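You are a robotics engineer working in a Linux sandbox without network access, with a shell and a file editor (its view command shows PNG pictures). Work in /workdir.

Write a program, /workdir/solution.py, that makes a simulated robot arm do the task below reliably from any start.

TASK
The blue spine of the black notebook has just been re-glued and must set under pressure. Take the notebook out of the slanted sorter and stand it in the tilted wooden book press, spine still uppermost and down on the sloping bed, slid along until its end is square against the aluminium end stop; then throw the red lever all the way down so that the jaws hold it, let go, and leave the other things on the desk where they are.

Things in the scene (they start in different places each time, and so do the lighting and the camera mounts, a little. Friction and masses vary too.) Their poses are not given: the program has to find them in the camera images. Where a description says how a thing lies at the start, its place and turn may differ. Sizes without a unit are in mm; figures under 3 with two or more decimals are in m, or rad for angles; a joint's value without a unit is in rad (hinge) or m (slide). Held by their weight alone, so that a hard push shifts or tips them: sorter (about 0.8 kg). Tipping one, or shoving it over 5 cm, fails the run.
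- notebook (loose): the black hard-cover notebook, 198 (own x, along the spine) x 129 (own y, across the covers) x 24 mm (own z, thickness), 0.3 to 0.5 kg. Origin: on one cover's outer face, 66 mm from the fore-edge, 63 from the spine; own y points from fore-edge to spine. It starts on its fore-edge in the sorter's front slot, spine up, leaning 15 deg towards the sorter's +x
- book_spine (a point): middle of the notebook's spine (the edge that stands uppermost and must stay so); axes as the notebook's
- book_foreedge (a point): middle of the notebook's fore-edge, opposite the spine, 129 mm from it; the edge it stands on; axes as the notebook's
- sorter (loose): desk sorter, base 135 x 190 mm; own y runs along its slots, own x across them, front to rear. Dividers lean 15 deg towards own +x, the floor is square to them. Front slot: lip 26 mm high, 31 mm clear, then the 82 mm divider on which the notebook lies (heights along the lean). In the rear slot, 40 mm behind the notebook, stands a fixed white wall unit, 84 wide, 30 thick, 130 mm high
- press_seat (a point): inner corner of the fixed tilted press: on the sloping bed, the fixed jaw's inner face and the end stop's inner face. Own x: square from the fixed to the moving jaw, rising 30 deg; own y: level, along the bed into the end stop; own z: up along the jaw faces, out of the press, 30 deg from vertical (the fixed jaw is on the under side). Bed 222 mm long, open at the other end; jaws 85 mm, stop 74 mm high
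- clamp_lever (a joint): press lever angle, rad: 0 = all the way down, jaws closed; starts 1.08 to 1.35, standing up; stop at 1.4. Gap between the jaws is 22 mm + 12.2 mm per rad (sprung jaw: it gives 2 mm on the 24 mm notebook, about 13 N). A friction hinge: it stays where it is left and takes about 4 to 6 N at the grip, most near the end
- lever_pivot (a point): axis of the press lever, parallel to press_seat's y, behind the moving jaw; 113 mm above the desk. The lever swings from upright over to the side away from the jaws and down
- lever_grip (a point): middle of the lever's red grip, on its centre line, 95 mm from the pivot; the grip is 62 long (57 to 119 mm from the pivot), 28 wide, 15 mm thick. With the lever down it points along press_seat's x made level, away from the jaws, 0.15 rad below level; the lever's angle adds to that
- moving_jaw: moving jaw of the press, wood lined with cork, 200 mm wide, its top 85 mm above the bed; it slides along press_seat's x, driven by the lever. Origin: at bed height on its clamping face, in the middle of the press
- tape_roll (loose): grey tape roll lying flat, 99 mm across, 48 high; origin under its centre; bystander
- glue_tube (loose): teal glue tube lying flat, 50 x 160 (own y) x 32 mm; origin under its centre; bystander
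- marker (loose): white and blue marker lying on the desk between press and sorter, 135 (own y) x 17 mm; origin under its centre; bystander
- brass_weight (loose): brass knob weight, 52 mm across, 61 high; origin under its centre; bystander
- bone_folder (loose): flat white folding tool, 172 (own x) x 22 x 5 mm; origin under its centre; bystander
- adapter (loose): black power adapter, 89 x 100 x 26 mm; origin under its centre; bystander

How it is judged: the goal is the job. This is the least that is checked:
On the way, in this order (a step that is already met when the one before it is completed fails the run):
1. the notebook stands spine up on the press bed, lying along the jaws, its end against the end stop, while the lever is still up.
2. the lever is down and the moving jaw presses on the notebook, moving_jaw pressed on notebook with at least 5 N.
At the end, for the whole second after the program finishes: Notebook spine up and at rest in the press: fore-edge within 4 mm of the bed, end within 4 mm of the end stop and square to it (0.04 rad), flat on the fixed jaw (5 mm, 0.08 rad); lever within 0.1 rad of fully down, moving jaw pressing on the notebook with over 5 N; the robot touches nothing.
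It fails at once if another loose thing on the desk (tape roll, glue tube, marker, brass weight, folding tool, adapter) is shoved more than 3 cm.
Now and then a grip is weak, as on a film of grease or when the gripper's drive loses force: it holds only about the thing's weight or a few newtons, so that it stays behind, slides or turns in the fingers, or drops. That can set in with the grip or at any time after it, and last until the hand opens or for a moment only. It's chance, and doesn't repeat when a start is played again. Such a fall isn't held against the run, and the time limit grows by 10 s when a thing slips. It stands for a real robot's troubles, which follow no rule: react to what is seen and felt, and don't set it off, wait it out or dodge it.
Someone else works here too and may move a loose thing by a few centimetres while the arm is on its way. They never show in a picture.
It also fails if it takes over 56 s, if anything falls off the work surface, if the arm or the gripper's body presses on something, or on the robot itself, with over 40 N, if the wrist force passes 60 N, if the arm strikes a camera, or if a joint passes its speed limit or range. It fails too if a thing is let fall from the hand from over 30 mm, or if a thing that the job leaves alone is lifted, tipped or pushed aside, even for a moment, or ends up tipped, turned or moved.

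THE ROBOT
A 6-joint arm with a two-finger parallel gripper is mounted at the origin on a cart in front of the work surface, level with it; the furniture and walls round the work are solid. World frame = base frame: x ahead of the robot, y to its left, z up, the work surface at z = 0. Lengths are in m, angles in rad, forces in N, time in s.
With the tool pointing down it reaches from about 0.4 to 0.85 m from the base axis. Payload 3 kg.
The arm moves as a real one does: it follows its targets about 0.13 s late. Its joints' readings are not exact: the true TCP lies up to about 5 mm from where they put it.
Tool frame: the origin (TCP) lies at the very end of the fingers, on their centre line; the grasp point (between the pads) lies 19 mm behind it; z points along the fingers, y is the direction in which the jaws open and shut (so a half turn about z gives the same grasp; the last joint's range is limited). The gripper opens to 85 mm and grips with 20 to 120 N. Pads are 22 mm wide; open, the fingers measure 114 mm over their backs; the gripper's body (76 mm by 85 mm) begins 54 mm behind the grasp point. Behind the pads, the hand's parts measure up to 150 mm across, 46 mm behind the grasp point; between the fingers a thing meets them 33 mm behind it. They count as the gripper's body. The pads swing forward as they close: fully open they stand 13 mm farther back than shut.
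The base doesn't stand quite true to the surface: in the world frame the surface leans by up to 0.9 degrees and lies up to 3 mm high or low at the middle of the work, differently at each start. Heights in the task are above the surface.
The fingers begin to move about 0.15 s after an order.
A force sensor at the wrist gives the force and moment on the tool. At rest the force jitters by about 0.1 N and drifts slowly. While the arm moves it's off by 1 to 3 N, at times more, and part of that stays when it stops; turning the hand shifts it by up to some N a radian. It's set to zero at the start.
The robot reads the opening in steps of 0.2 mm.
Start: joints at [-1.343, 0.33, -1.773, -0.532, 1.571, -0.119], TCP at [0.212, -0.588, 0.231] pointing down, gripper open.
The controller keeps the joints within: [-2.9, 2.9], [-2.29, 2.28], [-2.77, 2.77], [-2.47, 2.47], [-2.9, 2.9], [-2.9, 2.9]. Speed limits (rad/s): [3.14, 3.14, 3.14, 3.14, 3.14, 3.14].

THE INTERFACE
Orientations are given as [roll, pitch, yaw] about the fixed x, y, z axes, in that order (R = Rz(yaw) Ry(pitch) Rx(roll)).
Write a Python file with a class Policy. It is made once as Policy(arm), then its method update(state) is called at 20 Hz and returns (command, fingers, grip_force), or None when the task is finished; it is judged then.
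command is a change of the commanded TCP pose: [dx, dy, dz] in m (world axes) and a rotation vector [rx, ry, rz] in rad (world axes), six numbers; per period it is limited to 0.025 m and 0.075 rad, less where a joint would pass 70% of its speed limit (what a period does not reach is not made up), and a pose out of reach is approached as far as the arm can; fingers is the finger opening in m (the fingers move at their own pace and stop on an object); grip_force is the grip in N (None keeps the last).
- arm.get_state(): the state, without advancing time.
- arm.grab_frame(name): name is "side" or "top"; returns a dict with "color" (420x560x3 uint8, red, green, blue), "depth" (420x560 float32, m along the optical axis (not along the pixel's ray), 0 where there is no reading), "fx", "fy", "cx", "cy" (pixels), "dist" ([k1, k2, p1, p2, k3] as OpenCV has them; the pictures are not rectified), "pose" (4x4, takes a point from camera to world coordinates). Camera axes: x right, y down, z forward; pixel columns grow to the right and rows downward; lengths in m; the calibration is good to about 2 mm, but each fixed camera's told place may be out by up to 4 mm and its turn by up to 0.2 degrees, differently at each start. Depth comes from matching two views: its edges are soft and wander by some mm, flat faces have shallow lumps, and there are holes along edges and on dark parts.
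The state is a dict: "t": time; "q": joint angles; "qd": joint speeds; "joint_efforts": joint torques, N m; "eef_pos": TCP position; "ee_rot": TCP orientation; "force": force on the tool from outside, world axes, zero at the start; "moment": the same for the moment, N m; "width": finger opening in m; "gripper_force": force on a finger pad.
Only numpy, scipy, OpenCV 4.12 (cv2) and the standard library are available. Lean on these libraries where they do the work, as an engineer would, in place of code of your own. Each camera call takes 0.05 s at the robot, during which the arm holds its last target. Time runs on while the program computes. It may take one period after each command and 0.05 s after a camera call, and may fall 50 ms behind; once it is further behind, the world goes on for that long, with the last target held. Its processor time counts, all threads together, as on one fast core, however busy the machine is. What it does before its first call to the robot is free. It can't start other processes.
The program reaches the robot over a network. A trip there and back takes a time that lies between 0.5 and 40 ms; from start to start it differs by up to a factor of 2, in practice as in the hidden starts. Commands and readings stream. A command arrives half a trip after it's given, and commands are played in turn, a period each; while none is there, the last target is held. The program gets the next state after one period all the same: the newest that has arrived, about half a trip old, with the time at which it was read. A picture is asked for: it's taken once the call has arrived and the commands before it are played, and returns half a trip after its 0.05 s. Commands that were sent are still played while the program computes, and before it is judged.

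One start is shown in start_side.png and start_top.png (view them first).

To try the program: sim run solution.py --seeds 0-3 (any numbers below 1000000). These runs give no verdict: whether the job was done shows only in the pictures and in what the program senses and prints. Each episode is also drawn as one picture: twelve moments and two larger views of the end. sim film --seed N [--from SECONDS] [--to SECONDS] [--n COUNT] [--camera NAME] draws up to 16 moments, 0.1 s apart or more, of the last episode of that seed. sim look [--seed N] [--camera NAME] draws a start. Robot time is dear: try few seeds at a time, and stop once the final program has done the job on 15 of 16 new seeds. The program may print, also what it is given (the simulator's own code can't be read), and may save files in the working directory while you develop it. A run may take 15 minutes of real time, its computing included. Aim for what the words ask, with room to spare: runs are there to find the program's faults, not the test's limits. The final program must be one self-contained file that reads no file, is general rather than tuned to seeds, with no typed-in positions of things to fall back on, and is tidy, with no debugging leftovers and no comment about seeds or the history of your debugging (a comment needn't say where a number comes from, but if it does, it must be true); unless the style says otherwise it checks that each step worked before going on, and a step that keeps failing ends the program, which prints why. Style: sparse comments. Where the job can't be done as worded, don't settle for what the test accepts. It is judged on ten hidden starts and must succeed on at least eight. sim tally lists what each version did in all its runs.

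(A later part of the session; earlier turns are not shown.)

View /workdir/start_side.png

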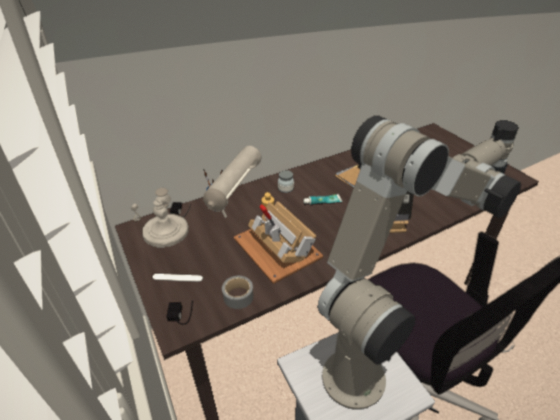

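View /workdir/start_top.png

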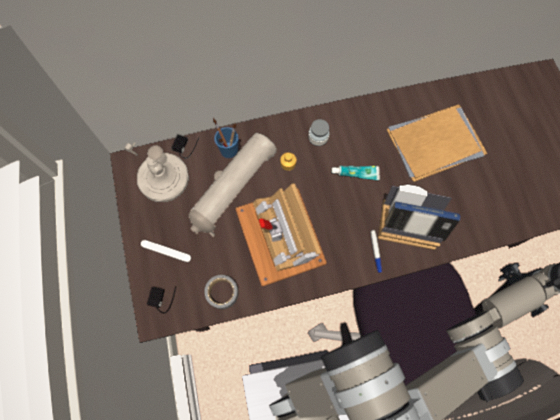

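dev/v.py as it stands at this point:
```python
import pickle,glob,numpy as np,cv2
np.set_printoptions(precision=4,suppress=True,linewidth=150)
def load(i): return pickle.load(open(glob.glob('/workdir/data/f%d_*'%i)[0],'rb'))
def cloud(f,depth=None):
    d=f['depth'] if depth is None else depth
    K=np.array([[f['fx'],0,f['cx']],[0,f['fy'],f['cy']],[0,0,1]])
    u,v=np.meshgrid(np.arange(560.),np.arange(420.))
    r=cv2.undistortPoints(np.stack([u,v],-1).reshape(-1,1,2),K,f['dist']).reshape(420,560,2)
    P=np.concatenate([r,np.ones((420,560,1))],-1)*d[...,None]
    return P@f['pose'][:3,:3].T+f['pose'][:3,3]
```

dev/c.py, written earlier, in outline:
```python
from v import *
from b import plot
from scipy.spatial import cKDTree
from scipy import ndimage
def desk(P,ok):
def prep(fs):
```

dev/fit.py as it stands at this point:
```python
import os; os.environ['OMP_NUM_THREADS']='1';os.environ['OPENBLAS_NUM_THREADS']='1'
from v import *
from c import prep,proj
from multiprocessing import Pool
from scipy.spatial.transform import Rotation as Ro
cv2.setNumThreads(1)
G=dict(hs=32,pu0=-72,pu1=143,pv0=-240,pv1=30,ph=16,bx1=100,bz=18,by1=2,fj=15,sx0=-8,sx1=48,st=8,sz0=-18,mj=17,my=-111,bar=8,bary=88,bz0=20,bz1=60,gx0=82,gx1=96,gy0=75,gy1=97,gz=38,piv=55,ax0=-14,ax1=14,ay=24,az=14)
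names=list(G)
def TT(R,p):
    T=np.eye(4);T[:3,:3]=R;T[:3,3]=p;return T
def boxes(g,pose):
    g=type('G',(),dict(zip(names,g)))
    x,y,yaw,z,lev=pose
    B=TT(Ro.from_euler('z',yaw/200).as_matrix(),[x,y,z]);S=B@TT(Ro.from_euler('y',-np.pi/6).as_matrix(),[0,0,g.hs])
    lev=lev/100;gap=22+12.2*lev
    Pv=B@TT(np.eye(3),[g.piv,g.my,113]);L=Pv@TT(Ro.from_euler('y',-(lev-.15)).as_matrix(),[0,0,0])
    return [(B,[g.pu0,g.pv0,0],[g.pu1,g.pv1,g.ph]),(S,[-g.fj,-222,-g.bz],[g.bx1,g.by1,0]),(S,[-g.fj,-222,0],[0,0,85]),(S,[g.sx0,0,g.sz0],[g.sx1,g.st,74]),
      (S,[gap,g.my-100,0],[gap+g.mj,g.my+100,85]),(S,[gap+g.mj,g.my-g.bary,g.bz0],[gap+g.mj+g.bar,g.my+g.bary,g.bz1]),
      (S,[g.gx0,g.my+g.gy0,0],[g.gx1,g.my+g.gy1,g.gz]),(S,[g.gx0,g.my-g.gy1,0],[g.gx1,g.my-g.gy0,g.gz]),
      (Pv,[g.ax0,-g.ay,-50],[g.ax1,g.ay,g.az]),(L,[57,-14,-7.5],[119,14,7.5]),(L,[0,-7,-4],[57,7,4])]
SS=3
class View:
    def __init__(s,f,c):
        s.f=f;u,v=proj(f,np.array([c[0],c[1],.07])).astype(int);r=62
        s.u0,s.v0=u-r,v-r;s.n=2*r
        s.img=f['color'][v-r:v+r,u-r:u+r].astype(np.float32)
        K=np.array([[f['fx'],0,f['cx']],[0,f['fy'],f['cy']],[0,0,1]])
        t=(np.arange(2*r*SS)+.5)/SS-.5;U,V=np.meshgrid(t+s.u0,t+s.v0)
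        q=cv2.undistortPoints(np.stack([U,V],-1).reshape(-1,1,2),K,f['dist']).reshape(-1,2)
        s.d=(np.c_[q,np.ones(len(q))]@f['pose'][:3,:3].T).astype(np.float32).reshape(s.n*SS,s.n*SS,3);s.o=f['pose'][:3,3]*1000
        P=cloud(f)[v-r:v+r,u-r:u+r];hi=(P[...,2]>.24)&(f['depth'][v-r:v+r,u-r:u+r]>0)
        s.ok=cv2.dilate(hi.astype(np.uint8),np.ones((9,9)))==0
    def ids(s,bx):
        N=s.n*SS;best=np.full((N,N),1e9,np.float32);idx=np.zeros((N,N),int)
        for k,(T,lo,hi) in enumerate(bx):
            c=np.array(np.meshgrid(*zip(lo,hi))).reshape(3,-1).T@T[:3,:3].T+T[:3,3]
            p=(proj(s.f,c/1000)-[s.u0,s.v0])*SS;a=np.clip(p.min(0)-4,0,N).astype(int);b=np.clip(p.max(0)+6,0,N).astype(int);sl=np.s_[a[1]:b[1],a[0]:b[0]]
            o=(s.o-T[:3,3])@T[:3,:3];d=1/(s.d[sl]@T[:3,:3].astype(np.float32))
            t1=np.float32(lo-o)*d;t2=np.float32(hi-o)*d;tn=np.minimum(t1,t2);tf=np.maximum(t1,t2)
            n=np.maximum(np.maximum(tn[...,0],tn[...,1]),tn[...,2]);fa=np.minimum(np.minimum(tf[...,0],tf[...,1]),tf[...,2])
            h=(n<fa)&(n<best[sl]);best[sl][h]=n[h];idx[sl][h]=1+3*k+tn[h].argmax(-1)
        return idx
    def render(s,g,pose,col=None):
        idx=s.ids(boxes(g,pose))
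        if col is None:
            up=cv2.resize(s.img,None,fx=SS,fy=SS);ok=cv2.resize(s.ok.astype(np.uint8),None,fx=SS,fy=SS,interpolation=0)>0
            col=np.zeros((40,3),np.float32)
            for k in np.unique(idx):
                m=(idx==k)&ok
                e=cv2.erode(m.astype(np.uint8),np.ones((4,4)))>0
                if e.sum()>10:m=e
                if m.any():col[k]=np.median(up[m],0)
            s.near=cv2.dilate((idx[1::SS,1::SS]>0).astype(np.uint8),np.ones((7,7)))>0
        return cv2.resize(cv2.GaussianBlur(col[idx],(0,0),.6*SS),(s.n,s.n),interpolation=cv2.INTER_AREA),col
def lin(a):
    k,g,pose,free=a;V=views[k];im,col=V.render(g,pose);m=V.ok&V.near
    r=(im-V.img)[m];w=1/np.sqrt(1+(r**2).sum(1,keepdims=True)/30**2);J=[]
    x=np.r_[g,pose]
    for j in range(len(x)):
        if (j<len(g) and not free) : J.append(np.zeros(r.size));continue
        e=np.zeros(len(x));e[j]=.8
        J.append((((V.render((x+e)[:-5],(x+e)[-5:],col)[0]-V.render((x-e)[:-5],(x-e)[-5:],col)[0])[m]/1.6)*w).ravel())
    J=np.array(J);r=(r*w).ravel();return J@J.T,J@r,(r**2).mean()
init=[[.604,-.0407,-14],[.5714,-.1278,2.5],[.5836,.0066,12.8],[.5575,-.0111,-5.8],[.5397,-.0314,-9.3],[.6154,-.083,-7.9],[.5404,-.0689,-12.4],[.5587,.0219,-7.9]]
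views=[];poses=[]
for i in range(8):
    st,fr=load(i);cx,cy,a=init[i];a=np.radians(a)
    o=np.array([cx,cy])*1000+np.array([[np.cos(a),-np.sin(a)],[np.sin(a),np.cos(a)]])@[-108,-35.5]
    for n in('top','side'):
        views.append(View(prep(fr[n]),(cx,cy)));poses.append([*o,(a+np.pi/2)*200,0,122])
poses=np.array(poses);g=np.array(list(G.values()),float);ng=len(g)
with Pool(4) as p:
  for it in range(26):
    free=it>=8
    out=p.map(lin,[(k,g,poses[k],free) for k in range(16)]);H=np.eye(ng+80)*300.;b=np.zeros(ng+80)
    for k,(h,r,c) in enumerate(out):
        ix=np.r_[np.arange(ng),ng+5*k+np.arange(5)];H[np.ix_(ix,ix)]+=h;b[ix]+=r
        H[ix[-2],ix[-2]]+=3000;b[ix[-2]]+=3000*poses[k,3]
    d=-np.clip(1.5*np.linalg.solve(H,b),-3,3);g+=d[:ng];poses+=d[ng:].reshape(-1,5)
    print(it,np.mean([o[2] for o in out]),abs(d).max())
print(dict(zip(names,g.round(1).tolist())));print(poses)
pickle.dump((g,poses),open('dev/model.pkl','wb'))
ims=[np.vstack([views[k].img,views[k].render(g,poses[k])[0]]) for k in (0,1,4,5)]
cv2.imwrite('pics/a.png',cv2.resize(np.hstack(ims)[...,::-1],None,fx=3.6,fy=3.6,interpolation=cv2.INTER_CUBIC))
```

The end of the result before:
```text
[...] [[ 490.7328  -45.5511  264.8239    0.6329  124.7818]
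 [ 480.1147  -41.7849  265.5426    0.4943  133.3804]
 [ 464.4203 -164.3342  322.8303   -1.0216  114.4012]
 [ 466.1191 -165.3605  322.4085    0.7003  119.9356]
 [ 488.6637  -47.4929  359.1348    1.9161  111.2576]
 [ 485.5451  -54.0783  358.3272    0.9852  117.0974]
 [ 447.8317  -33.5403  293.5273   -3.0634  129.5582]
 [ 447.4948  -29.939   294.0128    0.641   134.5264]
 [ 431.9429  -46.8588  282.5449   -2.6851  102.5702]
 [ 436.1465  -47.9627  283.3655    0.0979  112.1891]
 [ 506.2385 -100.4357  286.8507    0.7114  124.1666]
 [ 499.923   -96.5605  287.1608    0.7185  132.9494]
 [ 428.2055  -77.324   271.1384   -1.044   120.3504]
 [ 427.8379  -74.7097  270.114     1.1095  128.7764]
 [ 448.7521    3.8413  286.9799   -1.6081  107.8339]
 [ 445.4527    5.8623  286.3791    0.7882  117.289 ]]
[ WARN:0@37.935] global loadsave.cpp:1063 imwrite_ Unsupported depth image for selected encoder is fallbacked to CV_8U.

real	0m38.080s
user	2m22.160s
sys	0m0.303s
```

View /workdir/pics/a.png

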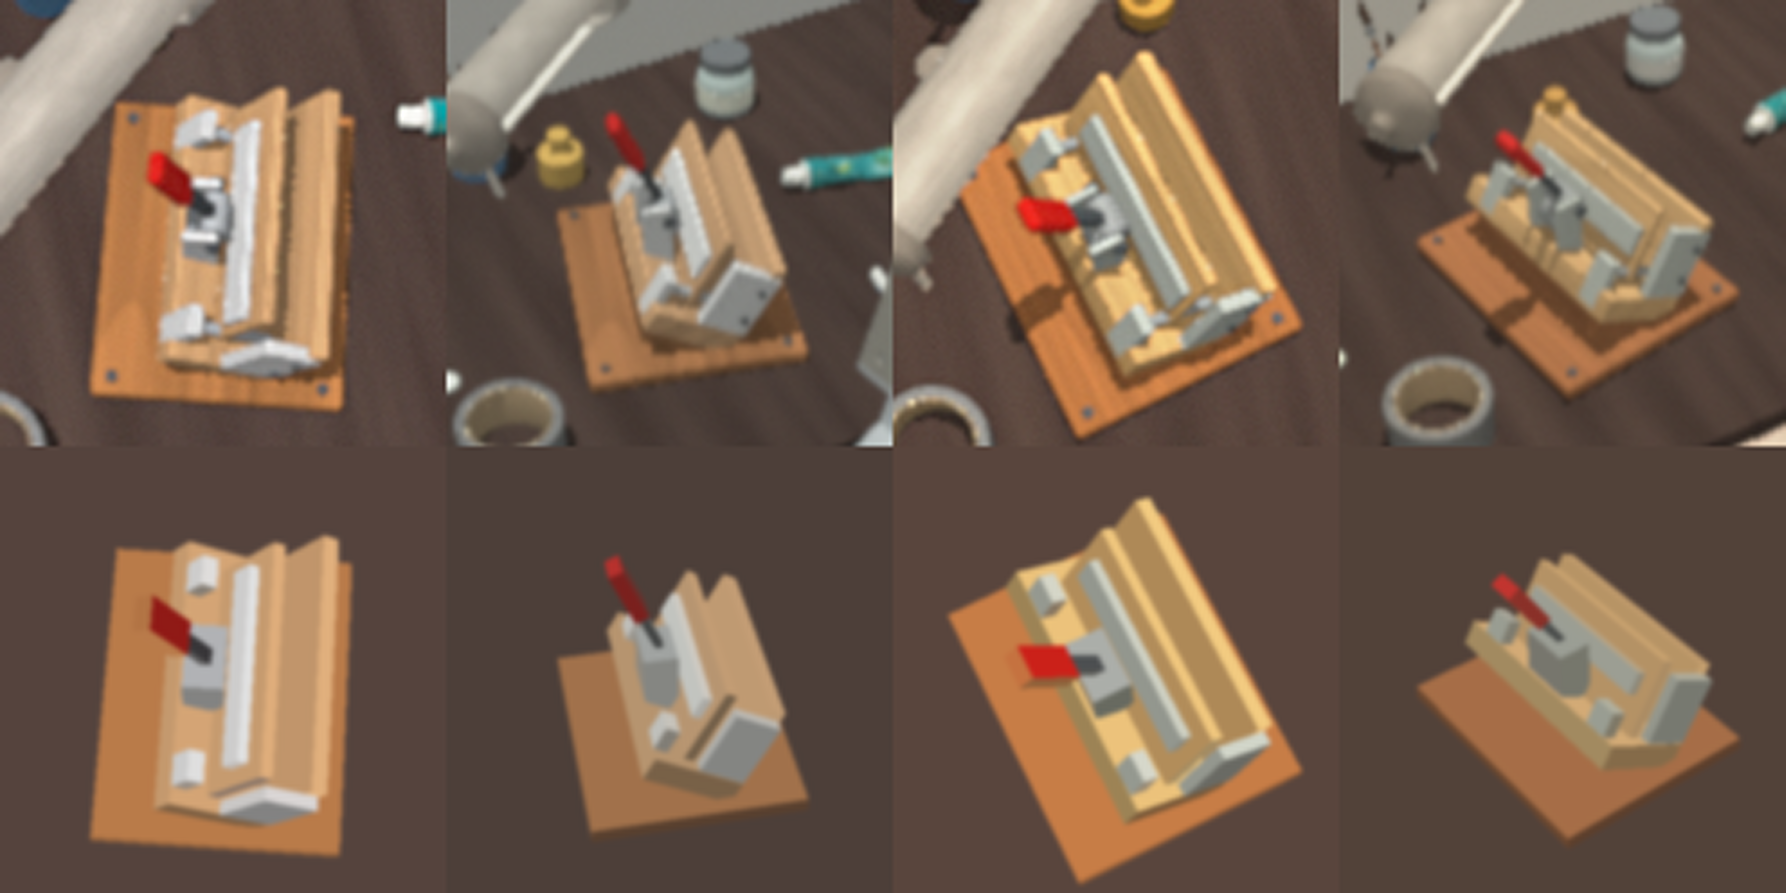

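```bash
cd /workdir; python3 - <<'E'
s=open('dev/fit.py').read()
s=s.replace("names=list(G)","""G={'hs': 36.8, 'pu0': -73.8, 'pu1': 139.2, 'pv0': -236.7, 'pv1': 29.2, 'ph': 14.3, 'bx1': 88, 'bz': 20, 'by1': 8, 'fj': 15.2, 'sx0': -13.5, 'sx1': 36.2, 'st': 9, 'sz0': 0, 'mj': 11.1, 'my': -102.9, 'bar': 9.6, 'bary': 84.7, 'bz0': 38.7, 'bz1': 63.5, 'gx0': 74, 'gx1': 88, 'gy0': 71.7, 'gy1': 98.3, 'gz': 32, 'piv': 48, 'ax0': -15, 'ax1': 18, 'ay': 27.0, 'az': 12.1,'by0':-220,'fy1':4,'ay0':18,'lw':13,'lt':6.5,'l1':117,'l0':58,'cam':14}
names=list(G)""")
s=s.replace("[-g.fj,-222,-g.bz]","[-g.fj,g.by0,-g.bz]").replace("(S,[-g.fj,-222,0],[0,0,85])","(S,[-g.fj,g.by0,0],[0,g.fy1,85])")
s=s.replace("(Pv,[g.ax0,-g.ay,-50],[g.ax1,g.ay,g.az]),(L,[57,-14,-7.5],[119,14,7.5])","(Pv,[g.ax0,-g.ay,-50],[g.ax1,-g.ay0,g.az]),(Pv,[g.ax0,g.ay0,-50],[g.ax1,g.ay,g.az]),(Pv,[-g.cam-8,-14,-g.cam],[g.cam-8,14,g.cam]),(L,[g.l0,-g.lw,-g.lt],[g.l1,g.lw,g.lt])").replace("np.zeros((40,3)","np.zeros((50,3)")
s=s.replace("poses=np.array(poses);","poses=pickle.load(open('dev/model.pkl','rb'))[1];").replace("free=it>=8","free=it>=1").replace("range(26)","range(40)")
s=s.replace("    d=-np.clip","""    for k in range(0,16,2):
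        i,j=ng+5*k+4,ng+5*k+9;W=1e4;e=poses[k,4]-poses[k+1,4];H[i,i]+=W;H[j,j]+=W;H[i,j]-=W;H[j,i]-=W;b[i]+=W*e;b[j]-=W*e
    d=-np.clip""").replace("1.5*np.linalg","1.3*np.linalg").replace("    print(it,","    if it%8==7:print(it,")
open('dev/fit.py','w').write(s)
E
time python3 dev/fit.py
```

View /workdir/pics/a.png

```text
7 67.5359 0.8278395734523643
15 67.22464 0.4788458105229929
23 67.20217 0.43715552751464765
31 67.206726 0.542792957185358
39 67.19563 0.6110271417178075
{'hs': 37.8, 'pu0': -73.5, 'pu1': 139.4, 'pv0': -235.7, 'pv1': 30.2, 'ph': 14.9, 'bx1': 83.1, 'bz': 26.4, 'by1': 11.7, 'fj': 14.6, 'sx0': -14.4, 'sx1': 35.7, 'st': 13.1, 'sz0': 1.5, 'mj': 10.3, 'my': -101.4, 'bar': 9.4, 'bary': 84.7, 'bz0': 37.9, 'bz1': 63.3, 'gx0': 67.5, 'gx1': 82.7, 'gy0': 71.7, 'gy1': 98.2, 'gz': 26.8, 'piv': 44.4, 'ax0': -8.5, 'ax1': 24.4, 'ay': 27.0, 'az': 15.5, 'by0': -220.3, 'fy1': 10.0, 'ay0': 18.1, 'lw': 11.8, 'lt': 6.1, 'l1': 116.5, 'l0': 61.3, 'cam': 14.6}
[[ 491.4383  -46.0395  264.9612    0.8867  134.3507]
 [ 480.274   -41.7776  265.4731    0.5846  134.5853]
 [ 465.2108 -164.2641  322.6589   -0.4151  122.0039]
 [ 465.9436 -164.697   322.1315    0.9883  122.0515]
 [ 489.4917  -47.3929  359.1518    2.4362  119.7331]
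 [ 485.2798  -53.0417  358.3544    1.486   119.593 ]
 [ 448.861   -34.1553  293.4565   -3.848   137.1136]
 [ 447.6939  -29.6079  293.8866    0.6987  136.7816]
 [ 432.988   -47.3019  282.5029   -3.7546  112.3493]
 [ 435.9758  -47.4936  283.131     0.7184  112.6374]
 [ 506.7312 -100.6325  286.7667    1.2582  133.1343]
 [ 501.3795  -97.0696  287.0171   -0.3908  133.7918]
 [ 428.8545  -77.6996  271.0108   -0.767   129.8185]
 [ 428.3616  -74.7016  269.8913    1.1265  130.0718]
 [ 449.7443    3.3685  286.9702   -2.2796  118.0487]
 [ 445.7355    6.0402  286.3464    1.0312  118.1853]]
[ WARN:0@115.210] global loadsave.cpp:1063 imwrite_ Unsupported depth image for selected encoder is fallbacked to CV_8U.

real	1m55.409s
user	7m15.109s
sys	0m0.395s
```

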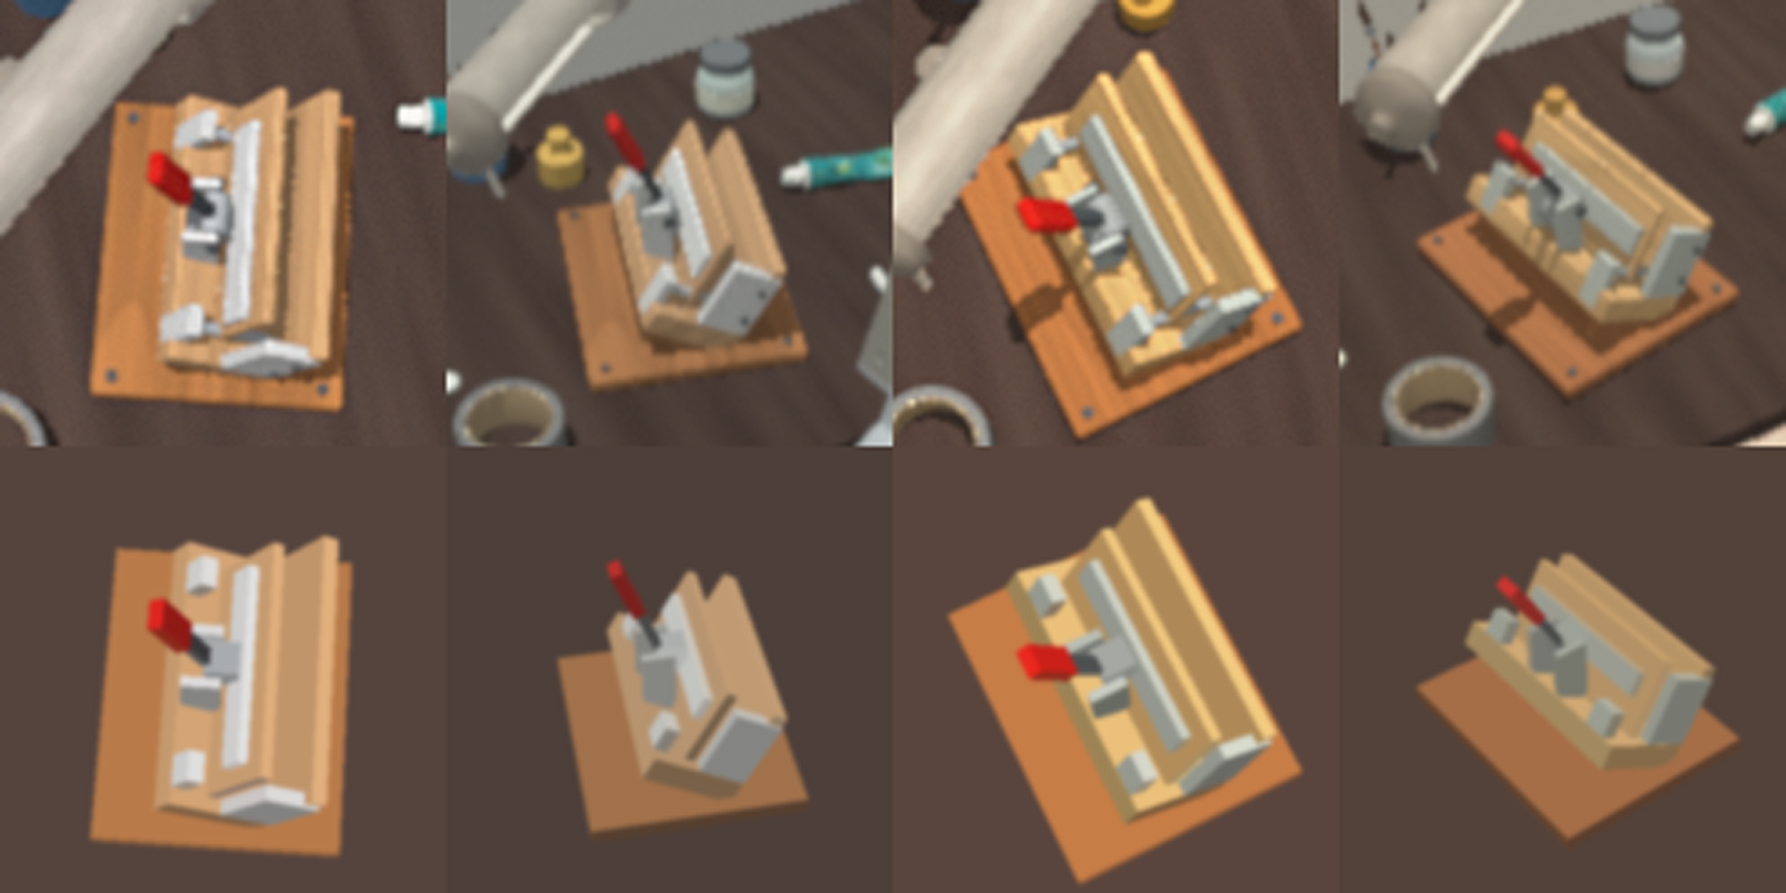

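```bash
cd /workdir; cat > dev/p1.py <<'E'
"""Move the notebook from the sorter into the book press and close the press."""
from collections import deque
from itertools import product

import cv2
import numpy as np
from scipy import ndimage
from scipy.optimize import approx_fprime
from scipy.spatial import cKDTree
from scipy.spatial.transform import Rotation

cv2.setNumThreads(1)

DT = 0.05
X, Y, Z = np.eye(3)

BOOK_LENGTH, BOOK_HEIGHT, BOOK_THICK = 0.198, 0.129, 0.024
SORTER_LEAN = np.radians(15)
SPINE_HEIGHT = 0.163

# The press's base frame lies on the desk under the seat, with the seat's y axis.
PRESS_TILT = np.radians(30)
SEAT_HEIGHT = 0.038
JAW_HEIGHT = 0.085
PIVOT = np.array([0.0445, -0.102, 0.113])
LEVER_DROOP = 0.15


class Failure(Exception):
    pass


def unit(v):
    return v / np.linalg.norm(v)


def turn(axis, angle):
    return Rotation.from_rotvec(axis * angle).as_matrix()


def pose(rot=np.eye(3), pos=(0, 0, 0)):
    T = np.eye(4)
    T[:3, :3], T[:3, 3] = rot, pos
    return T


def shift(x=0.0, y=0.0, z=0.0):
    return pose(pos=(x, y, z))


def axes(x, z):
    """Rotation with the given z axis and its x axis as near to x as can be."""
    z = unit(z)
    y = unit(np.cross(z, x))
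    return np.column_stack([np.cross(y, z), y, z])


def apply(T, points):
    return points @ T[:3, :3].T + T[:3, 3]


def local(T, points):
    return (points - T[:3, 3]) @ T[:3, :3]


def long_axis(points):
    return np.linalg.eigh(np.cov(points.T))[1][:, -1]


def fit_plane(points, bands):
    """Coefficients of z = a x + b y + c, dropping outliers band by band."""
    A = np.column_stack([points[:, :2], np.ones(len(points))])
    coef = np.array([0, 0, np.median(points[:, 2])])
    for band in bands:
        keep = np.abs(A @ coef - points[:, 2]) < band
        coef = np.linalg.lstsq(A[keep], points[keep, 2], rcond=None)[0]
    return coef


def seat_of(base):
    return base @ pose(turn(Y, -PRESS_TILT), Z * SEAT_HEIGHT)


def lever_of(base, angle):
    """Frame at the pivot: x along the lever, z out of the face that is pushed."""
    return base @ pose(turn(Y, LEVER_DROOP - angle), PIVOT)


def jaw_gap(angle):
    return 0.022 + 0.0122 * angle


class Camera:
    """A fixed camera; look() refreshes its colour image and its points in the world."""

    def __init__(self, arm, name):
        self.arm, self.name = arm, name
        frame = arm.grab_frame(name)
        self.pose, self.dist = np.array(frame["pose"]), np.array(frame["dist"])
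        self.K = np.array([[frame["fx"], 0, frame["cx"]], [0, frame["fy"], frame["cy"]], [0, 0, 1]])
        self.origin = self.pose[:3, 3]
        rows, cols = frame["depth"].shape
        x, y = cv2.initInverseRectificationMap(self.K, self.dist, None, np.eye(3), (cols, rows), cv2.CV_32FC1)
        self.rays = np.dstack([x, y, np.ones_like(x)]) @ self.pose[:3, :3].T.astype(np.float32)
        self.depth_scale = 1.0
        self.take(frame)
        self.depth_scale = self.origin[2] / (self.origin[2] - 0.8 * self.find_desk()[2, 3])
        self.take(frame)
        self.desk = self.find_desk()

    def take(self, frame):
        self.color = frame["color"].astype(np.float32)
        self.valid = frame["depth"] > 0
        self.points = self.rays * (frame["depth"] * np.float32(self.depth_scale))[..., None] + np.float32(self.origin)

    def look(self):
        self.take(self.arm.grab_frame(self.name))

    def find_desk(self):
        """Frame on the desk's surface in the middle of the arm's reach."""
        p = self.points[::2, ::2][self.valid[::2, ::2]].astype(float)
        reach = np.hypot(p[:, 0], p[:, 1])
        p = p[(np.abs(p[:, 2]) < 0.025) & (p[:, 0] > 0.35) & (reach > 0.4) & (reach < 0.9)]
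        a, b, c = fit_plane(p, (0.02, 0.012, 0.008, 0.007, 0.007))
        x, y = p[:, :2].mean(0)
        return pose(axes(X, np.array([-a, -b, 1])), (x, y, a * x + b * y + c))

    def height(self):
        return self.points @ np.float32(self.desk[:3, 2]) - np.float32(self.desk[:3, 3] @ self.desk[:3, 2])

    def project(self, points):
        p = local(self.pose, points)
        return cv2.projectPoints(p, np.zeros(3), np.zeros(3), self.K, self.dist)[0][:, 0]

    def cast(self, mask, point, normal):
        """Where the rays of the masked pixels meet a plane."""
        rays = self.rays[mask]
        return self.origin + rays * ((point - self.origin) @ normal / (rays @ normal))[:, None]

    def red(self):
        r, g, b = cv2.split(self.color)
        return (r > 60) & (r > 2.6 * g) & (r > 2.6 * b)

    def blue(self):
        r, g, b = cv2.split(self.color)
        return (b > 1.35 * r + 6) & (b > 1.2 * g + 3)

    def wood(self):
        r, g, b = cv2.split(self.color)
        return (r > 90) & (r > 1.35 * b) & (r < 2 * g)


def press_boxes(base, angle):
    """The press as (frame, low corner, high corner) in mm, from back to front."""
    seat, lever, pivot = seat_of(base), lever_of(base, angle), base @ pose(pos=PIVOT)
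    gap = 1000 * jaw_gap(angle)
    return [
        (base, (-73.5, -236, 0), (139.5, 30, 15)),
        (seat, (-14.5, -220, -26), (83, 11, 0)),
        (seat, (-14.5, -220, 0), (0, 10, 85)),
        (seat, (gap, -202, 0), (gap + 10.5, -2, 85)),
        (seat, (gap + 10.5, -187, 38), (gap + 20, -17, 63)),
        (seat, (67.5, -200, 0), (83, -174, 27)),
        (pivot, (-8.5, -27, -40), (24.5, -18, 15)),
        (pivot, (-22, -14, -14), (7, 14, 14)),
        (lever, (0, -7, -4), (61, 7, 4)),
        (lever, (61, -12, -6), (117, 12, 6)),
        (pivot, (-8.5, 18, -40), (24.5, 27, 15)),
        (seat, (67.5, -30, 0), (83, -4, 27)),
        (seat, (-14.5, 0, 1), (36, 13, 74)),
    ]


CORNERS = np.array(list(product((0, 1), repeat=3)))
FACES = (((0, 1, 3, 2), (4, 5, 7, 6)), ((0, 1, 5, 4), (2, 3, 7, 6)), ((0, 2, 6, 4), (1, 3, 7, 5)))


def draw_boxes(cam, boxes, corner, size, zoom):
    """Zoomed window of the camera's picture with the number of the face seen at each pixel."""
    image = np.zeros((size * zoom, size * zoom), np.uint8)
    points = np.vstack([apply(T, np.where(CORNERS, hi, lo) / 1000) for T, lo, hi in boxes])
    pixels = np.int32(np.round(((cam.project(points) - corner + 0.5) * zoom - 0.5) * 16)).reshape(-1, 8, 2)
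    for k, (T, lo, hi) in enumerate(boxes):
        eye = 1000 * local(T, cam.origin)
        for axis in range(3):
            if not lo[axis] <= eye[axis] <= hi[axis]:
                face = FACES[axis][int(eye[axis] > hi[axis])]
                cv2.fillConvexPoly(image, pixels[k, list(face)], 1 + 3 * k + axis, cv2.LINE_8, 4)
    return image


def guess_press(cam):
    """Rough base frame, from the red lever and the two wooden ridges of the jaws."""
    height = cam.height()
    red = cam.red() & cam.valid & (height > 0.13) & (height < 0.25)
    if red.sum() < 8:
        raise Failure("the press lever is not in view")
    grip = local(cam.desk, np.median(cam.points[red], 0))
    ridges = local(cam.desk, cam.points[cam.wood() & cam.valid & (height > 0.09) & (height < 0.145)])
    ridges = ridges[np.linalg.norm(ridges[:, :2] - grip[:2], axis=1) < 0.2] * (1, 1, 0)
    if len(ridges) < 200:
        raise Failure("the press jaws are not in view")
    middle = ridges.mean(0)
    across = np.cross(long_axis(ridges), Z)
    across *= np.sign(across @ (grip - middle))
    return cam.desk @ pose(axes(across, Z), middle) @ shift(0.021, 0.112)


def find_press(cam):
    """Base frame and lever angle, by matching a flat-shaded drawing of the press to the picture."""
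    guess = guess_press(cam)
    size, zoom = 124, 3
    corner = np.round(cam.project(apply(guess, np.array([[0.03, -0.1, 0.07]])))[0]).astype(int) - size // 2
    window = np.s_[corner[1]:corner[1] + size, corner[0]:corner[0] + size]
    photo = cam.color[window]
    clear = ~ndimage.binary_dilation((cam.valid & (cam.height() > 0.25))[window], iterations=5)

    def unpack(x):
        return guess @ pose(turn(Z, x[2] / 100), (x[0] / 1000, x[1] / 1000 - 0.1, 0)) @ shift(y=0.1), 1.22 + x[3] / 60

    def faces(x):
        return draw_boxes(cam, press_boxes(*unpack(x)), corner, size, zoom)

    def mismatch(x):
        drawing = cv2.resize(colors.take(faces(x), 0), (size, size), interpolation=cv2.INTER_AREA)
        return cv2.GaussianBlur(drawing - sharp, (0, 0), blur)[near].ravel()

    x, sharp = np.zeros(4), photo
    for blur in (2.5, 2.5, 2, 2, 1.5, 1.5, 1, 1, 1, 1):
        labels = faces(x)[1::zoom, 1::zoom]
        near = ndimage.binary_dilation(labels > 0, iterations=5) & clear
        colors = np.zeros((labels.max() + 4, 3), np.float32)
        for k in np.unique(labels[near]):
            colors[k] = np.median(photo[near & (labels == k)], 0)
        error = mismatch(x)
        weight = 1 / np.sqrt(1 + (error / 20) ** 2)
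        slope = approx_fprime(x - 0.0, mismatch, 1.0)
        x -= np.clip(1.3 * np.linalg.lstsq(slope * weight[:, None], error * weight, rcond=None)[0], -5, 5)
    print(x, np.median(np.abs(error)), np.abs(error).mean())
    return unpack(x)
E
cat > dev/t1.py <<'E'
from v import *
import time,p1
from p1 import *
class A:
    def __init__(s,fr):s.fr=fr
    def grab_frame(s,n):return s.fr[n][0]
g,poses=pickle.load(open('dev/model.pkl','rb'))
from c import prep
for i in range(8):
    st,fr=load(i);t=time.process_time();c=Camera(A(fr),'top');t1=time.process_time();b,a=find_press(c);t2=time.process_time()
    print('  ',i,round(t1-t,3),round(t2-t1,3),c.depth_scale,c.desk[:3,3],b[:3,3]*1000,np.arctan2(b[1,0],b[0,0])*200,a,poses[2*i])
    h=c.height();m=c.blue()&c.valid&(h>.1)&(h<.2)&(c.points[...,1]<-.2)&(c.points[...,0]>.35);print('   spine',m.sum(),np.median(h[m]),np.median(c.color[m],0))
    if i==0:print(abs(cloud(fr['top'][0])-(c.origin+(c.points-c.origin)/c.depth_scale))[60:350,100:520].max())
E
python3 dev/t1.py
```

```text
[-4.0566 -8.8718 -5.0373  2.8613] 4.7604995 9.423097
   0 0.049 0.09 0.9985632858823585 [ 0.5684 -0.0641 -0.0005] [491.3516 -45.4138  -0.274 ] 265.25318254903453 1.2676887960387 [491.4383 -46.0395 264.9612   0.8867 134.3507]
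   spine 294 0.17021877 [ 62.  83. 122.]
3.761784421740799e-07
[ -2.32   -11.2837  -1.7291  -0.801 ] 3.5890908 6.6426992
   1 0.046 0.086 0.9987451410123295 [ 0.5706 -0.0555 -0.0004] [ 464.4705 -164.1227   -2.0976] 323.06457835150104 1.2066500676702514 [ 465.2108 -164.2641  322.6589   -0.4151  122.0039]
   spine 305 0.16767633 [ 68.  91. 133.]
[-4.1109 -9.3102 -4.3034 -1.974 ] 4.0321097 8.682238
   2 0.044 0.084 0.9955717569691874 [ 0.5736 -0.0667 -0.0015] [488.5835 -47.272   -0.5028] 359.46114011512 1.1870994983183945 [489.4917 -47.3929 359.1518   2.4362 119.7331]
   spine 302 0.16743228 [ 64.  87. 125.]
[  0.8848  -8.9815  -5.7143 -14.5427] 6.9130335 12.79761
   3 0.041 0.086 1.0028690951400474 [ 0.5731 -0.0709  0.0011] [449.8167 -29.2017   1.1671] 293.81947874769827 0.9776218735878646 [448.861  -34.1553 293.4565  -3.848  137.1136]
   spine 297 0.16867158 [ 56.  76. 113.]
[-1.8118 -6.0786 -3.1982 -7.4646] 3.9097838 7.1664615
   4 0.04 0.084 1.0050175866388464 [ 0.576  -0.0666  0.0017] [433.4679 -47.5972   3.4382] 282.65519288870365 1.0955904525486175 [432.988  -47.3019 282.5029  -3.7546 112.3493]
   spine 338 0.16799086 [ 68.  94. 140.]
[-4.4725 -6.9414 -3.2748  4.9074] 4.287461 7.725133
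   5 0.04 0.082 0.9953122707053623 [ 0.5701 -0.067  -0.0018] [ 505.1554 -100.2186   -2.1561] 287.07622269703205 1.3017903088074358 [ 506.7312 -100.6325  286.7667    1.2582  133.1343]
   spine 318 0.16809306 [ 71.  95. 139.]
[-3.2606 -7.5922 -2.0108  4.1866] 3.7915843 6.975181
   6 0.041 0.084 1.0044025274084294 [ 0.5688 -0.0704  0.0015] [429.852  -78.1395   3.097 ] 271.1751721950428 1.2897758547167975 [428.8545 -77.6996 271.0108  -0.767  129.8185]
   spine 291 0.16930225 [ 71.  91. 135.]
[-3.1675 -5.2331 -9.2948 -4.2826] 3.7394133 7.2466197
   7 0.041 0.087 1.0039240778064817 [ 0.5705 -0.0664  0.0014] [450.46     3.4456   1.0729] 286.9196005303965 1.148623186899604 [449.7443   3.3685 286.9702  -2.2796 118.0487]
   spine 345 0.16845888 [ 65.  88. 134.]
```

```bash
cd /workdir; python3 - <<'E'
s=open('dev/p1.py').read()
a=s.index("def find_press")
s=s[:a]+'''def red_pixels(cam, base):
    """Pixels that could show the lever's grip, as (column, row)."""
    rows, cols = np.nonzero(cam.red())
    pixels = np.column_stack([cols, rows])
    angles = np.arange(-0.05, 1.45, 0.01)
    arc = cam.project(np.array([apply(lever_of(base, a), 0.088 * X) for a in angles]))
    return pixels[cKDTree(arc).query(pixels)[0] < 14], angles, arc


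def lever_angle(cam, base):
    pixels, angles, arc = red_pixels(cam, base)
    if len(pixels) < 15:
        return None
    return angles[np.argmin(np.linalg.norm(arc - pixels.mean(0), axis=1))]


def find_press(cam):
    """Base frame and lever angle, by matching a flat-shaded drawing of the press to the picture."""
    base = guess_press(cam)
    size, zoom = 124, 3
    middle = shift(0.03, -0.1)
    corner = np.round(cam.project(apply(base @ middle, 0.07 * Z[None]))[0]).astype(int) - size // 2
    window = np.s_[corner[1]:corner[1] + size, corner[0]:corner[0] + size]
    photo = cam.color[window]
    clear = ~ndimage.binary_dilation((cam.valid & (cam.height() > 0.25))[window], iterations=5)

    def moved(x):
        return base @ middle @ pose(turn(Z, x[2] / 100), (x[0] / 1000, x[1] / 1000, 0)) @ np.linalg.inv(middle)

    def faces(x):
        return draw_boxes(cam, press_boxes(moved(x), angle), corner, size, zoom)

    def mismatch(x):
        drawing = cv2.resize(colors.take(faces(x), 0), (size, size), interpolation=cv2.INTER_AREA)
        return cv2.GaussianBlur(drawing - photo, (0, 0), blur)[near].ravel()

    still = np.zeros(3)
    b0=base
    for blur in (2, 2, 1.5, 1.5, 1, 1, 0.8, 0.8, 0.8, 0.8):
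        angle = lever_angle(cam, base)
        if angle is None:
            raise Failure("the lever is not where the press's shape puts it")
        labels = faces(still)[1::zoom, 1::zoom]
        near = ndimage.binary_dilation(labels > 0, iterations=5) & clear
        colors = np.zeros((64, 3), np.float32)
        for k in np.unique(labels[near]):
            colors[k] = np.median(photo[near & (labels == k)], 0)
        error = mismatch(still)
        weight = 1 / np.hypot(1, error / 20)
        slope = (approx_fprime(still, mismatch, 1.0) + approx_fprime(still, mismatch, -1.0)) / 2
        base = moved(-np.clip(1.3 * np.linalg.lstsq(slope * weight[:, None], error * weight, rcond=None)[0], -5, 5))
    print(local(b0@middle,(base@middle)[:3,3])*1000,np.abs(error).mean())
    return base, angle
'''
s=s.replace("pose(axes(across, Z), middle) @ shift(0.021, 0.112)","pose(axes(across, Z) @ turn(Z, -0.035), middle) @ shift(0.014, 0.104)")
open('dev/p1.py','w').write(s)
E
python3 dev/t1.py | grep -v spine
```

```text
[ 2.4453 -0.5745  0.    ] 9.712386
   0 0.052 0.165 0.9985632858823585 [ 0.5684 -0.0641 -0.0005] [491.1037 -45.7486  -0.2766] 265.2683582565661 1.3300000000000003 [491.4383 -46.0395 264.9612   0.8867 134.3507]
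3.761784421740799e-07
[ 4.6647 -2.1406 -0.    ] 7.061861
   1 0.049 0.158 0.9987451410123295 [ 0.5706 -0.0555 -0.0004] [ 464.4965 -164.0538   -2.0972] 322.97965985695447 1.2200000000000002 [ 465.2108 -164.2641  322.6589   -0.4151  122.0039]
[ 2.7139 -0.844   0.    ] 9.164541
   2 0.049 0.157 0.9955717569691874 [ 0.5736 -0.0667 -0.0015] [488.4514 -47.3081  -0.5012] 359.3307095410517 1.1900000000000002 [489.4917 -47.3929 359.1518   2.4362 119.7331]
[ 3.504  -0.1881  0.    ] 13.005032
   3 0.047 0.145 1.0028690951400474 [ 0.5731 -0.0709  0.0011] [448.7737 -33.3168   1.1118] 293.68198876771515 1.3800000000000003 [448.861  -34.1553 293.4565  -3.848  137.1136]
[4.8965 2.7622 0.    ] 7.680392
   4 0.045 0.147 1.0050175866388464 [ 0.576  -0.0666  0.0017] [433.3644 -47.5769   3.4395] 282.5026656206622 1.11 [432.988  -47.3019 282.5029  -3.7546 112.3493]
[2.2896 1.8634 0.    ] 8.329043
   5 0.046 0.146 0.9953122707053623 [ 0.5701 -0.067  -0.0018] [ 504.993  -100.2781   -2.1568] 287.1375950694347 1.3200000000000003 [ 506.7312 -100.6325  286.7667    1.2582  133.1343]
[ 3.5163  1.5228 -0.    ] 7.4571977
   6 0.043 0.145 1.0044025274084294 [ 0.5688 -0.0704  0.0015] [429.7823 -78.0723   3.0979] 270.9657325442951 1.2900000000000003 [428.8545 -77.6996 271.0108  -0.767  129.8185]
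[3.4423 1.7772 0.    ] 7.781538
   7 0.044 0.147 1.0039240778064817 [ 0.5705 -0.0664  0.0014] [450.3326   3.3173   1.0698] 287.00964564713126 1.1700000000000002 [449.7443   3.3685 286.9702  -2.2796 118.0487]
```

```bash
cd /workdir; sed -i '/b0=base/d;/print(local(b0/d;s/shift(0.014, 0.104)/shift(0.0175, 0.104)/' dev/p1.py; cat > dev/p2.py <<'E'


# The notebook's frame: origin in the middle of the spine, x along it, z down to the fore-edge.
def spine_line(points):
    """Middle, direction and length of the strip that the points cover."""
    keep = np.ones(len(points), bool)
    for band in (0.05, 0.03, 0.022):
        middle, along = points[keep].mean(0), long_axis(points[keep])
        keep = np.linalg.norm(np.cross(points - middle, along), axis=1) < band
        if keep.sum() < 30:
            return None
    lo, hi = np.percentile((points[keep] - middle) @ along, (1, 99))
    return middle + along * (lo + hi) / 2, along, hi - lo


def blue_patches(cam):
    labels, _ = ndimage.label(cam.blue())
    return (labels > 0) & (np.bincount(labels.ravel())[labels] >= 10)


def find_in_sorter(cam):
    up = cam.desk[:3, 2]
    level = cam.desk[:3, 3] + up * SPINE_HEIGHT
    blue, height = blue_patches(cam), cam.height()
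    reach = np.hypot(cam.points[..., 0], cam.points[..., 1])
    sure = blue & cam.valid & (np.abs(height - SPINE_HEIGHT) < 0.025) & (reach > 0.35) & (reach < 0.9)
    if sure.sum() < 40:
        return None
    points = cam.cast(blue & ndimage.binary_dilation(sure, iterations=3), level, up)
    line = spine_line(points[np.linalg.norm(points - np.median(points, 0), axis=1) < 0.2])
    if line is None:
        return None
    middle, along, length = line
    cloud = cam.points[cam.valid & (height > 0.07) & (height < 0.15)]

    def support(book):
        p = local(book, cloud)
        side = np.sign(local(book, cam.origin)[1])
        return np.sum((np.abs(p[:, 0]) < 0.1) & (np.abs(p[:, 1] - side * BOOK_THICK / 2) < 0.007))

    book = max((pose(axes(along, turn(along, lean) @ -up), middle) for lean in (SORTER_LEAN, -SORTER_LEAN)), key=support)
    return book, length


def fit_cover(cam, book):
    """The frame moved and tilted so that the cover facing the camera lies on the depth points."""
    side = np.sign(local(book, cam.origin)[1])
    p = local(book, cam.points[cam.valid])
    p = p[(np.abs(p[:, 0]) < 0.08) & (p[:, 2] > 0.045) & (p[:, 2] < 0.11) & (np.abs(p[:, 1] - side * BOOK_THICK / 2) < 0.018)]
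    if len(p) < 150:
        return None
    a, b, c = fit_plane(p[:, [0, 2, 1]], (0.012, 0.008, 0.006))
    return book @ pose(axes(np.array([1, a, 0]), np.array([0, b, 1])), (0, c - side * BOOK_THICK / 2, 0))


def fit_spine(cam, book):
    """The frame slid and turned in the notebook's plane onto the blue spine, and the length seen."""
    p = local(book, cam.cast(blue_patches(cam), book[:3, 3], book[:3, 1]))
    p = p[(np.abs(p[:, 0]) < 0.15) & (np.abs(p[:, 2]) < 0.08)]
    line = spine_line(p) if len(p) >= 40 else None
    if line is None:
        return None
    middle, along, length = line
    along = along * np.sign(along[0])
    return book @ pose(axes(along, np.cross(along, Y)), middle), length


GRIP_DEPTH = 0.035
OPEN = 0.055


class Policy:
    def __init__(self, arm):
        self.arm = arm
        self.job = self.run()
        self.fingers, self.grip = OPEN, 20.0
        self.forces = deque(maxlen=4)

    def update(self, state):
        self.state = state
        self.forces.append(np.array(state["force"]))
        try:
            command = next(self.job, None)
        except Failure as why:
            print("Stopped:", why)
            return None
        return None if command is None else (command, self.fingers, self.grip)

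    def note(self, *a):
        pass

    def tool(self):
        return pose(Rotation.from_euler("xyz", self.state["ee_rot"]).as_matrix(), self.state["eef_pos"])

    def step(self, target):
        spin = Rotation.from_matrix(target[:3, :3] @ self.target[:3, :3].T).as_rotvec()
        command = np.concatenate([target[:3, 3] - self.target[:3, 3], spin])
        self.target = target
        return command

    def wait(self, seconds):
        for _ in range(round(seconds / DT)):
            yield np.zeros(6)

    def move(self, goal, speed=0.3, spin_speed=1.0):
        start = self.target
        travel = goal[:3, 3] - start[:3, 3]
        spin = Rotation.from_matrix(goal[:3, :3] @ start[:3, :3].T).as_rotvec()
        distance = np.linalg.norm(travel)
        seconds = max(1.57 * distance / speed, 1.57 * np.linalg.norm(spin) / spin_speed, 2.0 * np.sqrt(distance), 0.15)
        for s in (1 - np.cos(np.linspace(0, np.pi, int(seconds / DT) + 2)[1:])) / 2:
            yield self.step(pose(turn(spin, s) @ start[:3, :3], start[:3, 3] + s * travel))

    def probe(self, direction, distance, speed, limit, zero=None):
        zero = np.mean(self.forces, 0) if zero is None else zero
        count = int(np.ceil(distance / speed / DT))
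        for k in range(count + 3):
            if (zero - self.forces[-1]) @ direction > limit:
                back = (self.tool()[:3, 3] - self.target[:3, 3]) @ direction
                yield self.step(pose(pos=direction * back) @ self.target)
                return True
            yield self.step(pose(pos=direction * distance / count * (k < count)) @ self.target)
        return False

    def run(self):
        self.target = self.tool()
        top = Camera(self.arm, "top")
        base, angle = find_press(top)
        seat = seat_of(base)
        book, length = find_in_sorter(top)
        if book[:3, 0] @ seat[:3, 1] > 0:
            book = book @ pose(turn(Z, np.pi))
        self.note("start", book, length, base, angle)
        yield from self.move(book @ shift(z=-0.06), 0.35, 1.4)
        yield from self.move(book @ shift(z=-0.025))
        yield from self.wait(0.3)
        top.look()
        self.arm.grab_frame("side")
        self.note("again", find_in_sorter(top), self.tool(), self.target)
        hit = yield from self.probe(book[:3, 2], 0.025 + GRIP_DEPTH, 0.06, 8)
        self.note("down", hit)
        self.fingers = 0
        yield from self.wait(0.8)
        self.grip = 80
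        yield from self.wait(0.3)
        self.note("gripped", self.state["width"])
        yield from self.move(self.target @ shift(z=-0.125), 0.2)
        gap = jaw_gap(angle)
        hover = seat @ pose(axes(-Y, -Z), (gap / 2, -BOOK_LENGTH / 2 - 0.018, JAW_HEIGHT + BOOK_HEIGHT + 0.03))
        yield from self.move(hover @ shift(z=GRIP_DEPTH))
        yield from self.wait(0.3)
        top.look()
        self.arm.grab_frame("side")
        held = self.tool() @ shift(z=-GRIP_DEPTH)
        c = fit_cover(top, held)
        seen, length = fit_spine(top, c)
        self.note("hover", np.linalg.inv(held) @ seen, length, np.linalg.inv(self.target) @ self.tool())
        yield from self.move(self.target @ shift(z=0.018))
        yield from self.wait(0.2)
        zero = np.mean(self.forces, 0)
        hit = yield from self.probe(-seat[:3, 2], 0.024, 0.025, 6, zero)
        self.note("entry", hit)
        if hit:
            return
        hit = yield from self.probe(-seat[:3, 2], 0.058, 0.06, 8, zero)
        hit = yield from self.probe(-seat[:3, 2], 0.035, 0.02, 6, zero)
        self.note("bed", hit, local(seat, self.tool()[:3, 3]))
        yield from self.move(self.target @ shift(z=-0.002))
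        yield from self.wait(0.3)
        hit = yield from self.probe(-seat[:3, 0], 0.015, 0.01, 4)
        self.note("jaw", hit, local(seat, self.tool()[:3, 3]))
        self.fingers = 0.04
        yield from self.wait(0.6)
        self.fingers = 0
        yield from self.wait(0.7)
        hit = yield from self.probe(seat[:3, 1], 0.04, 0.015, 10)
        self.note("stop", hit, local(seat, self.tool()[:3, 3]))
        yield from self.wait(0.3)
        self.fingers = 0.045
        yield from self.wait(0.6)
        yield from self.move(self.target @ shift(z=-0.07))
        self.fingers = 0
        yield from self.wait(0.3)
        top.look()
        self.arm.grab_frame("side")
        home = seat @ pose(axes(-Y, -Z), (BOOK_THICK / 2, -BOOK_LENGTH / 2, BOOK_HEIGHT))
        seen, length = fit_spine(top, home)
        self.note("seated", np.linalg.inv(home) @ seen, length)
        rot = base[:3, :3] @ axes(-Y, np.array([0.35, -0.45, -0.8]))

        def tip(a, r=0.09):
            return pose(rot, apply(lever_of(base, a), np.array([r, 0, 0.012])))
        yield from self.move(pose(pos=(0, 0, 0.04)) @ tip(angle + 0.2, 0.11))
        yield from self.move(tip(angle + 0.2))
        zero = np.mean(self.forces, 0)
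        for a in np.arange(angle + 0.2, -0.2, -0.02):
            yield self.step(tip(a))
            if np.linalg.norm(self.forces[-1] - zero) > 14:
                break
        self.note("lever", a)
        yield from self.move(self.target @ shift(z=-0.08))
        yield from self.wait(0.3)
        top.look()
        self.arm.grab_frame("side")
        self.note("end", lever_angle(top, base))
E
cat > dev/wrap.py <<'E'


import pickle as _pk, os as _os, time as _tm
np.set_printoptions(precision=4, suppress=True, linewidth=170)
_P = Policy
class _Arm:
    def __init__(s, arm, o): s.a, s.o = arm, o
    def get_state(s): return s.a.get_state()
    def grab_frame(s, n):
        f = s.a.grab_frame(n); s.o.fr.append((s.o.state['t'], n, f)); return f
def _f(a):
    if isinstance(a, np.ndarray) and a.shape == (4, 4):
        return 'T[%s %s]' % ((a[:3, 3]*1000).round(1), np.degrees(Rotation.from_matrix(a[:3, :3]).as_euler('xyz')).round(1))
    if isinstance(a, np.ndarray) and a.shape == (3,): return str((a*1000).round(1))
    if isinstance(a, tuple): return ' '.join(map(_f, a))
    return '%.4f' % a if isinstance(a, (float, np.floating)) else str(a)
class Policy(_P):
    def __init__(s, arm):
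        s.fr, s.lg, s.nt = [], [], []
        super().__init__(_Arm(arm, s))
    def note(s, *a):
        s.nt.append((s.state['t'], a)); print('%.2f' % s.state['t'], _f(a))
    def update(s, st):
        try: r = super().update(st)
        except Exception:
            import traceback; print(traceback.format_exc()); r = None
        s.lg.append((st, s.target.copy(), s.fingers, s.grip))
        if r is None or len(s.lg) % 20 == 0:
            if not hasattr(s, 'id'):
                s.id = '%d' % (abs(s.fr[0][2]['pose'][0, 3])*1e6); print('log', s.id); s.k = 0; s.kl = 0
                s.fh = open('/workdir/logs/%s.pkl' % s.id, 'wb')
            _pk.dump((s.lg[s.kl:], s.fr[s.k:], s.nt), s.fh); s.fh.flush(); s.k = len(s.fr); s.kl = len(s.lg)
        return r
E
cat >> dev/v.py <<'E'
def log(i):
    fh=open('/workdir/logs/%s.pkl'%i,'rb');L=[];F=[]
    while 1:
        try:l,f,n=pickle.load(fh)
        except EOFError:return L,F,n
        L+=l;F+=f
E
mkdir -p logs; cat dev/p1.py dev/p2.py dev/wrap.py > dev/run.py; time sim run dev/run.py --seeds 1; ls pics
```

```text
seed 1: ran (26.47 s, 0.22 s of it while the program computed)
  peaks (forces smoothed over 0.04 s; joint_speed as a share of its limit): {'wrist_N': 52.49, 'joint_speed': 0.59}
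  printed:
    0.00 start T[[ 490.  -392.1  162.1] [-164.5    0.5   38. ]] 0.1922 T[[488.5 -47.3  -0.5] [  0.7  -0.2 102.9]] 1.1900
    log 211525
    3.13 again T[[ 533.5 -358.   161.6] [ 164.5   -0.5 -143.7]] 0.0834 T[[ 494.8 -397.6  187.8] [-164.6    0.4   38. ]] T[[ 494.2 -397.2  186.2] [-164.5    0.5   38. ]]
    4.49 down False
    5.59 gripped 0.0227
    8.64 hover T[[5.7 3.7 1.8] [ 3.5 -1.6  1.3]] 0.1968 T[[-0.  -0.4 -1.9] [-0.1  0.1 -0. ]]
    10.45 entry False
    13.00 bed True [  18.1 -117.6   85.7]
    14.15 jaw True [  17.2 -118.7   85.6]
    17.15 stop True [ 17.8 -95.7  89.7]
    18.90 seated T[[1.4 0.  2.5] [0.  0.2 0. ]] 0.1910
    24.11 lever -0.0700
    25.01 end 0.0500
seed 1 drawn, picture: /workdir/pics/film_9_1.png
1 run
a.png
b.png
c.png
film_9_1.png

real	0m29.776s
user	0m0.023s
sys	0m0.004s
```

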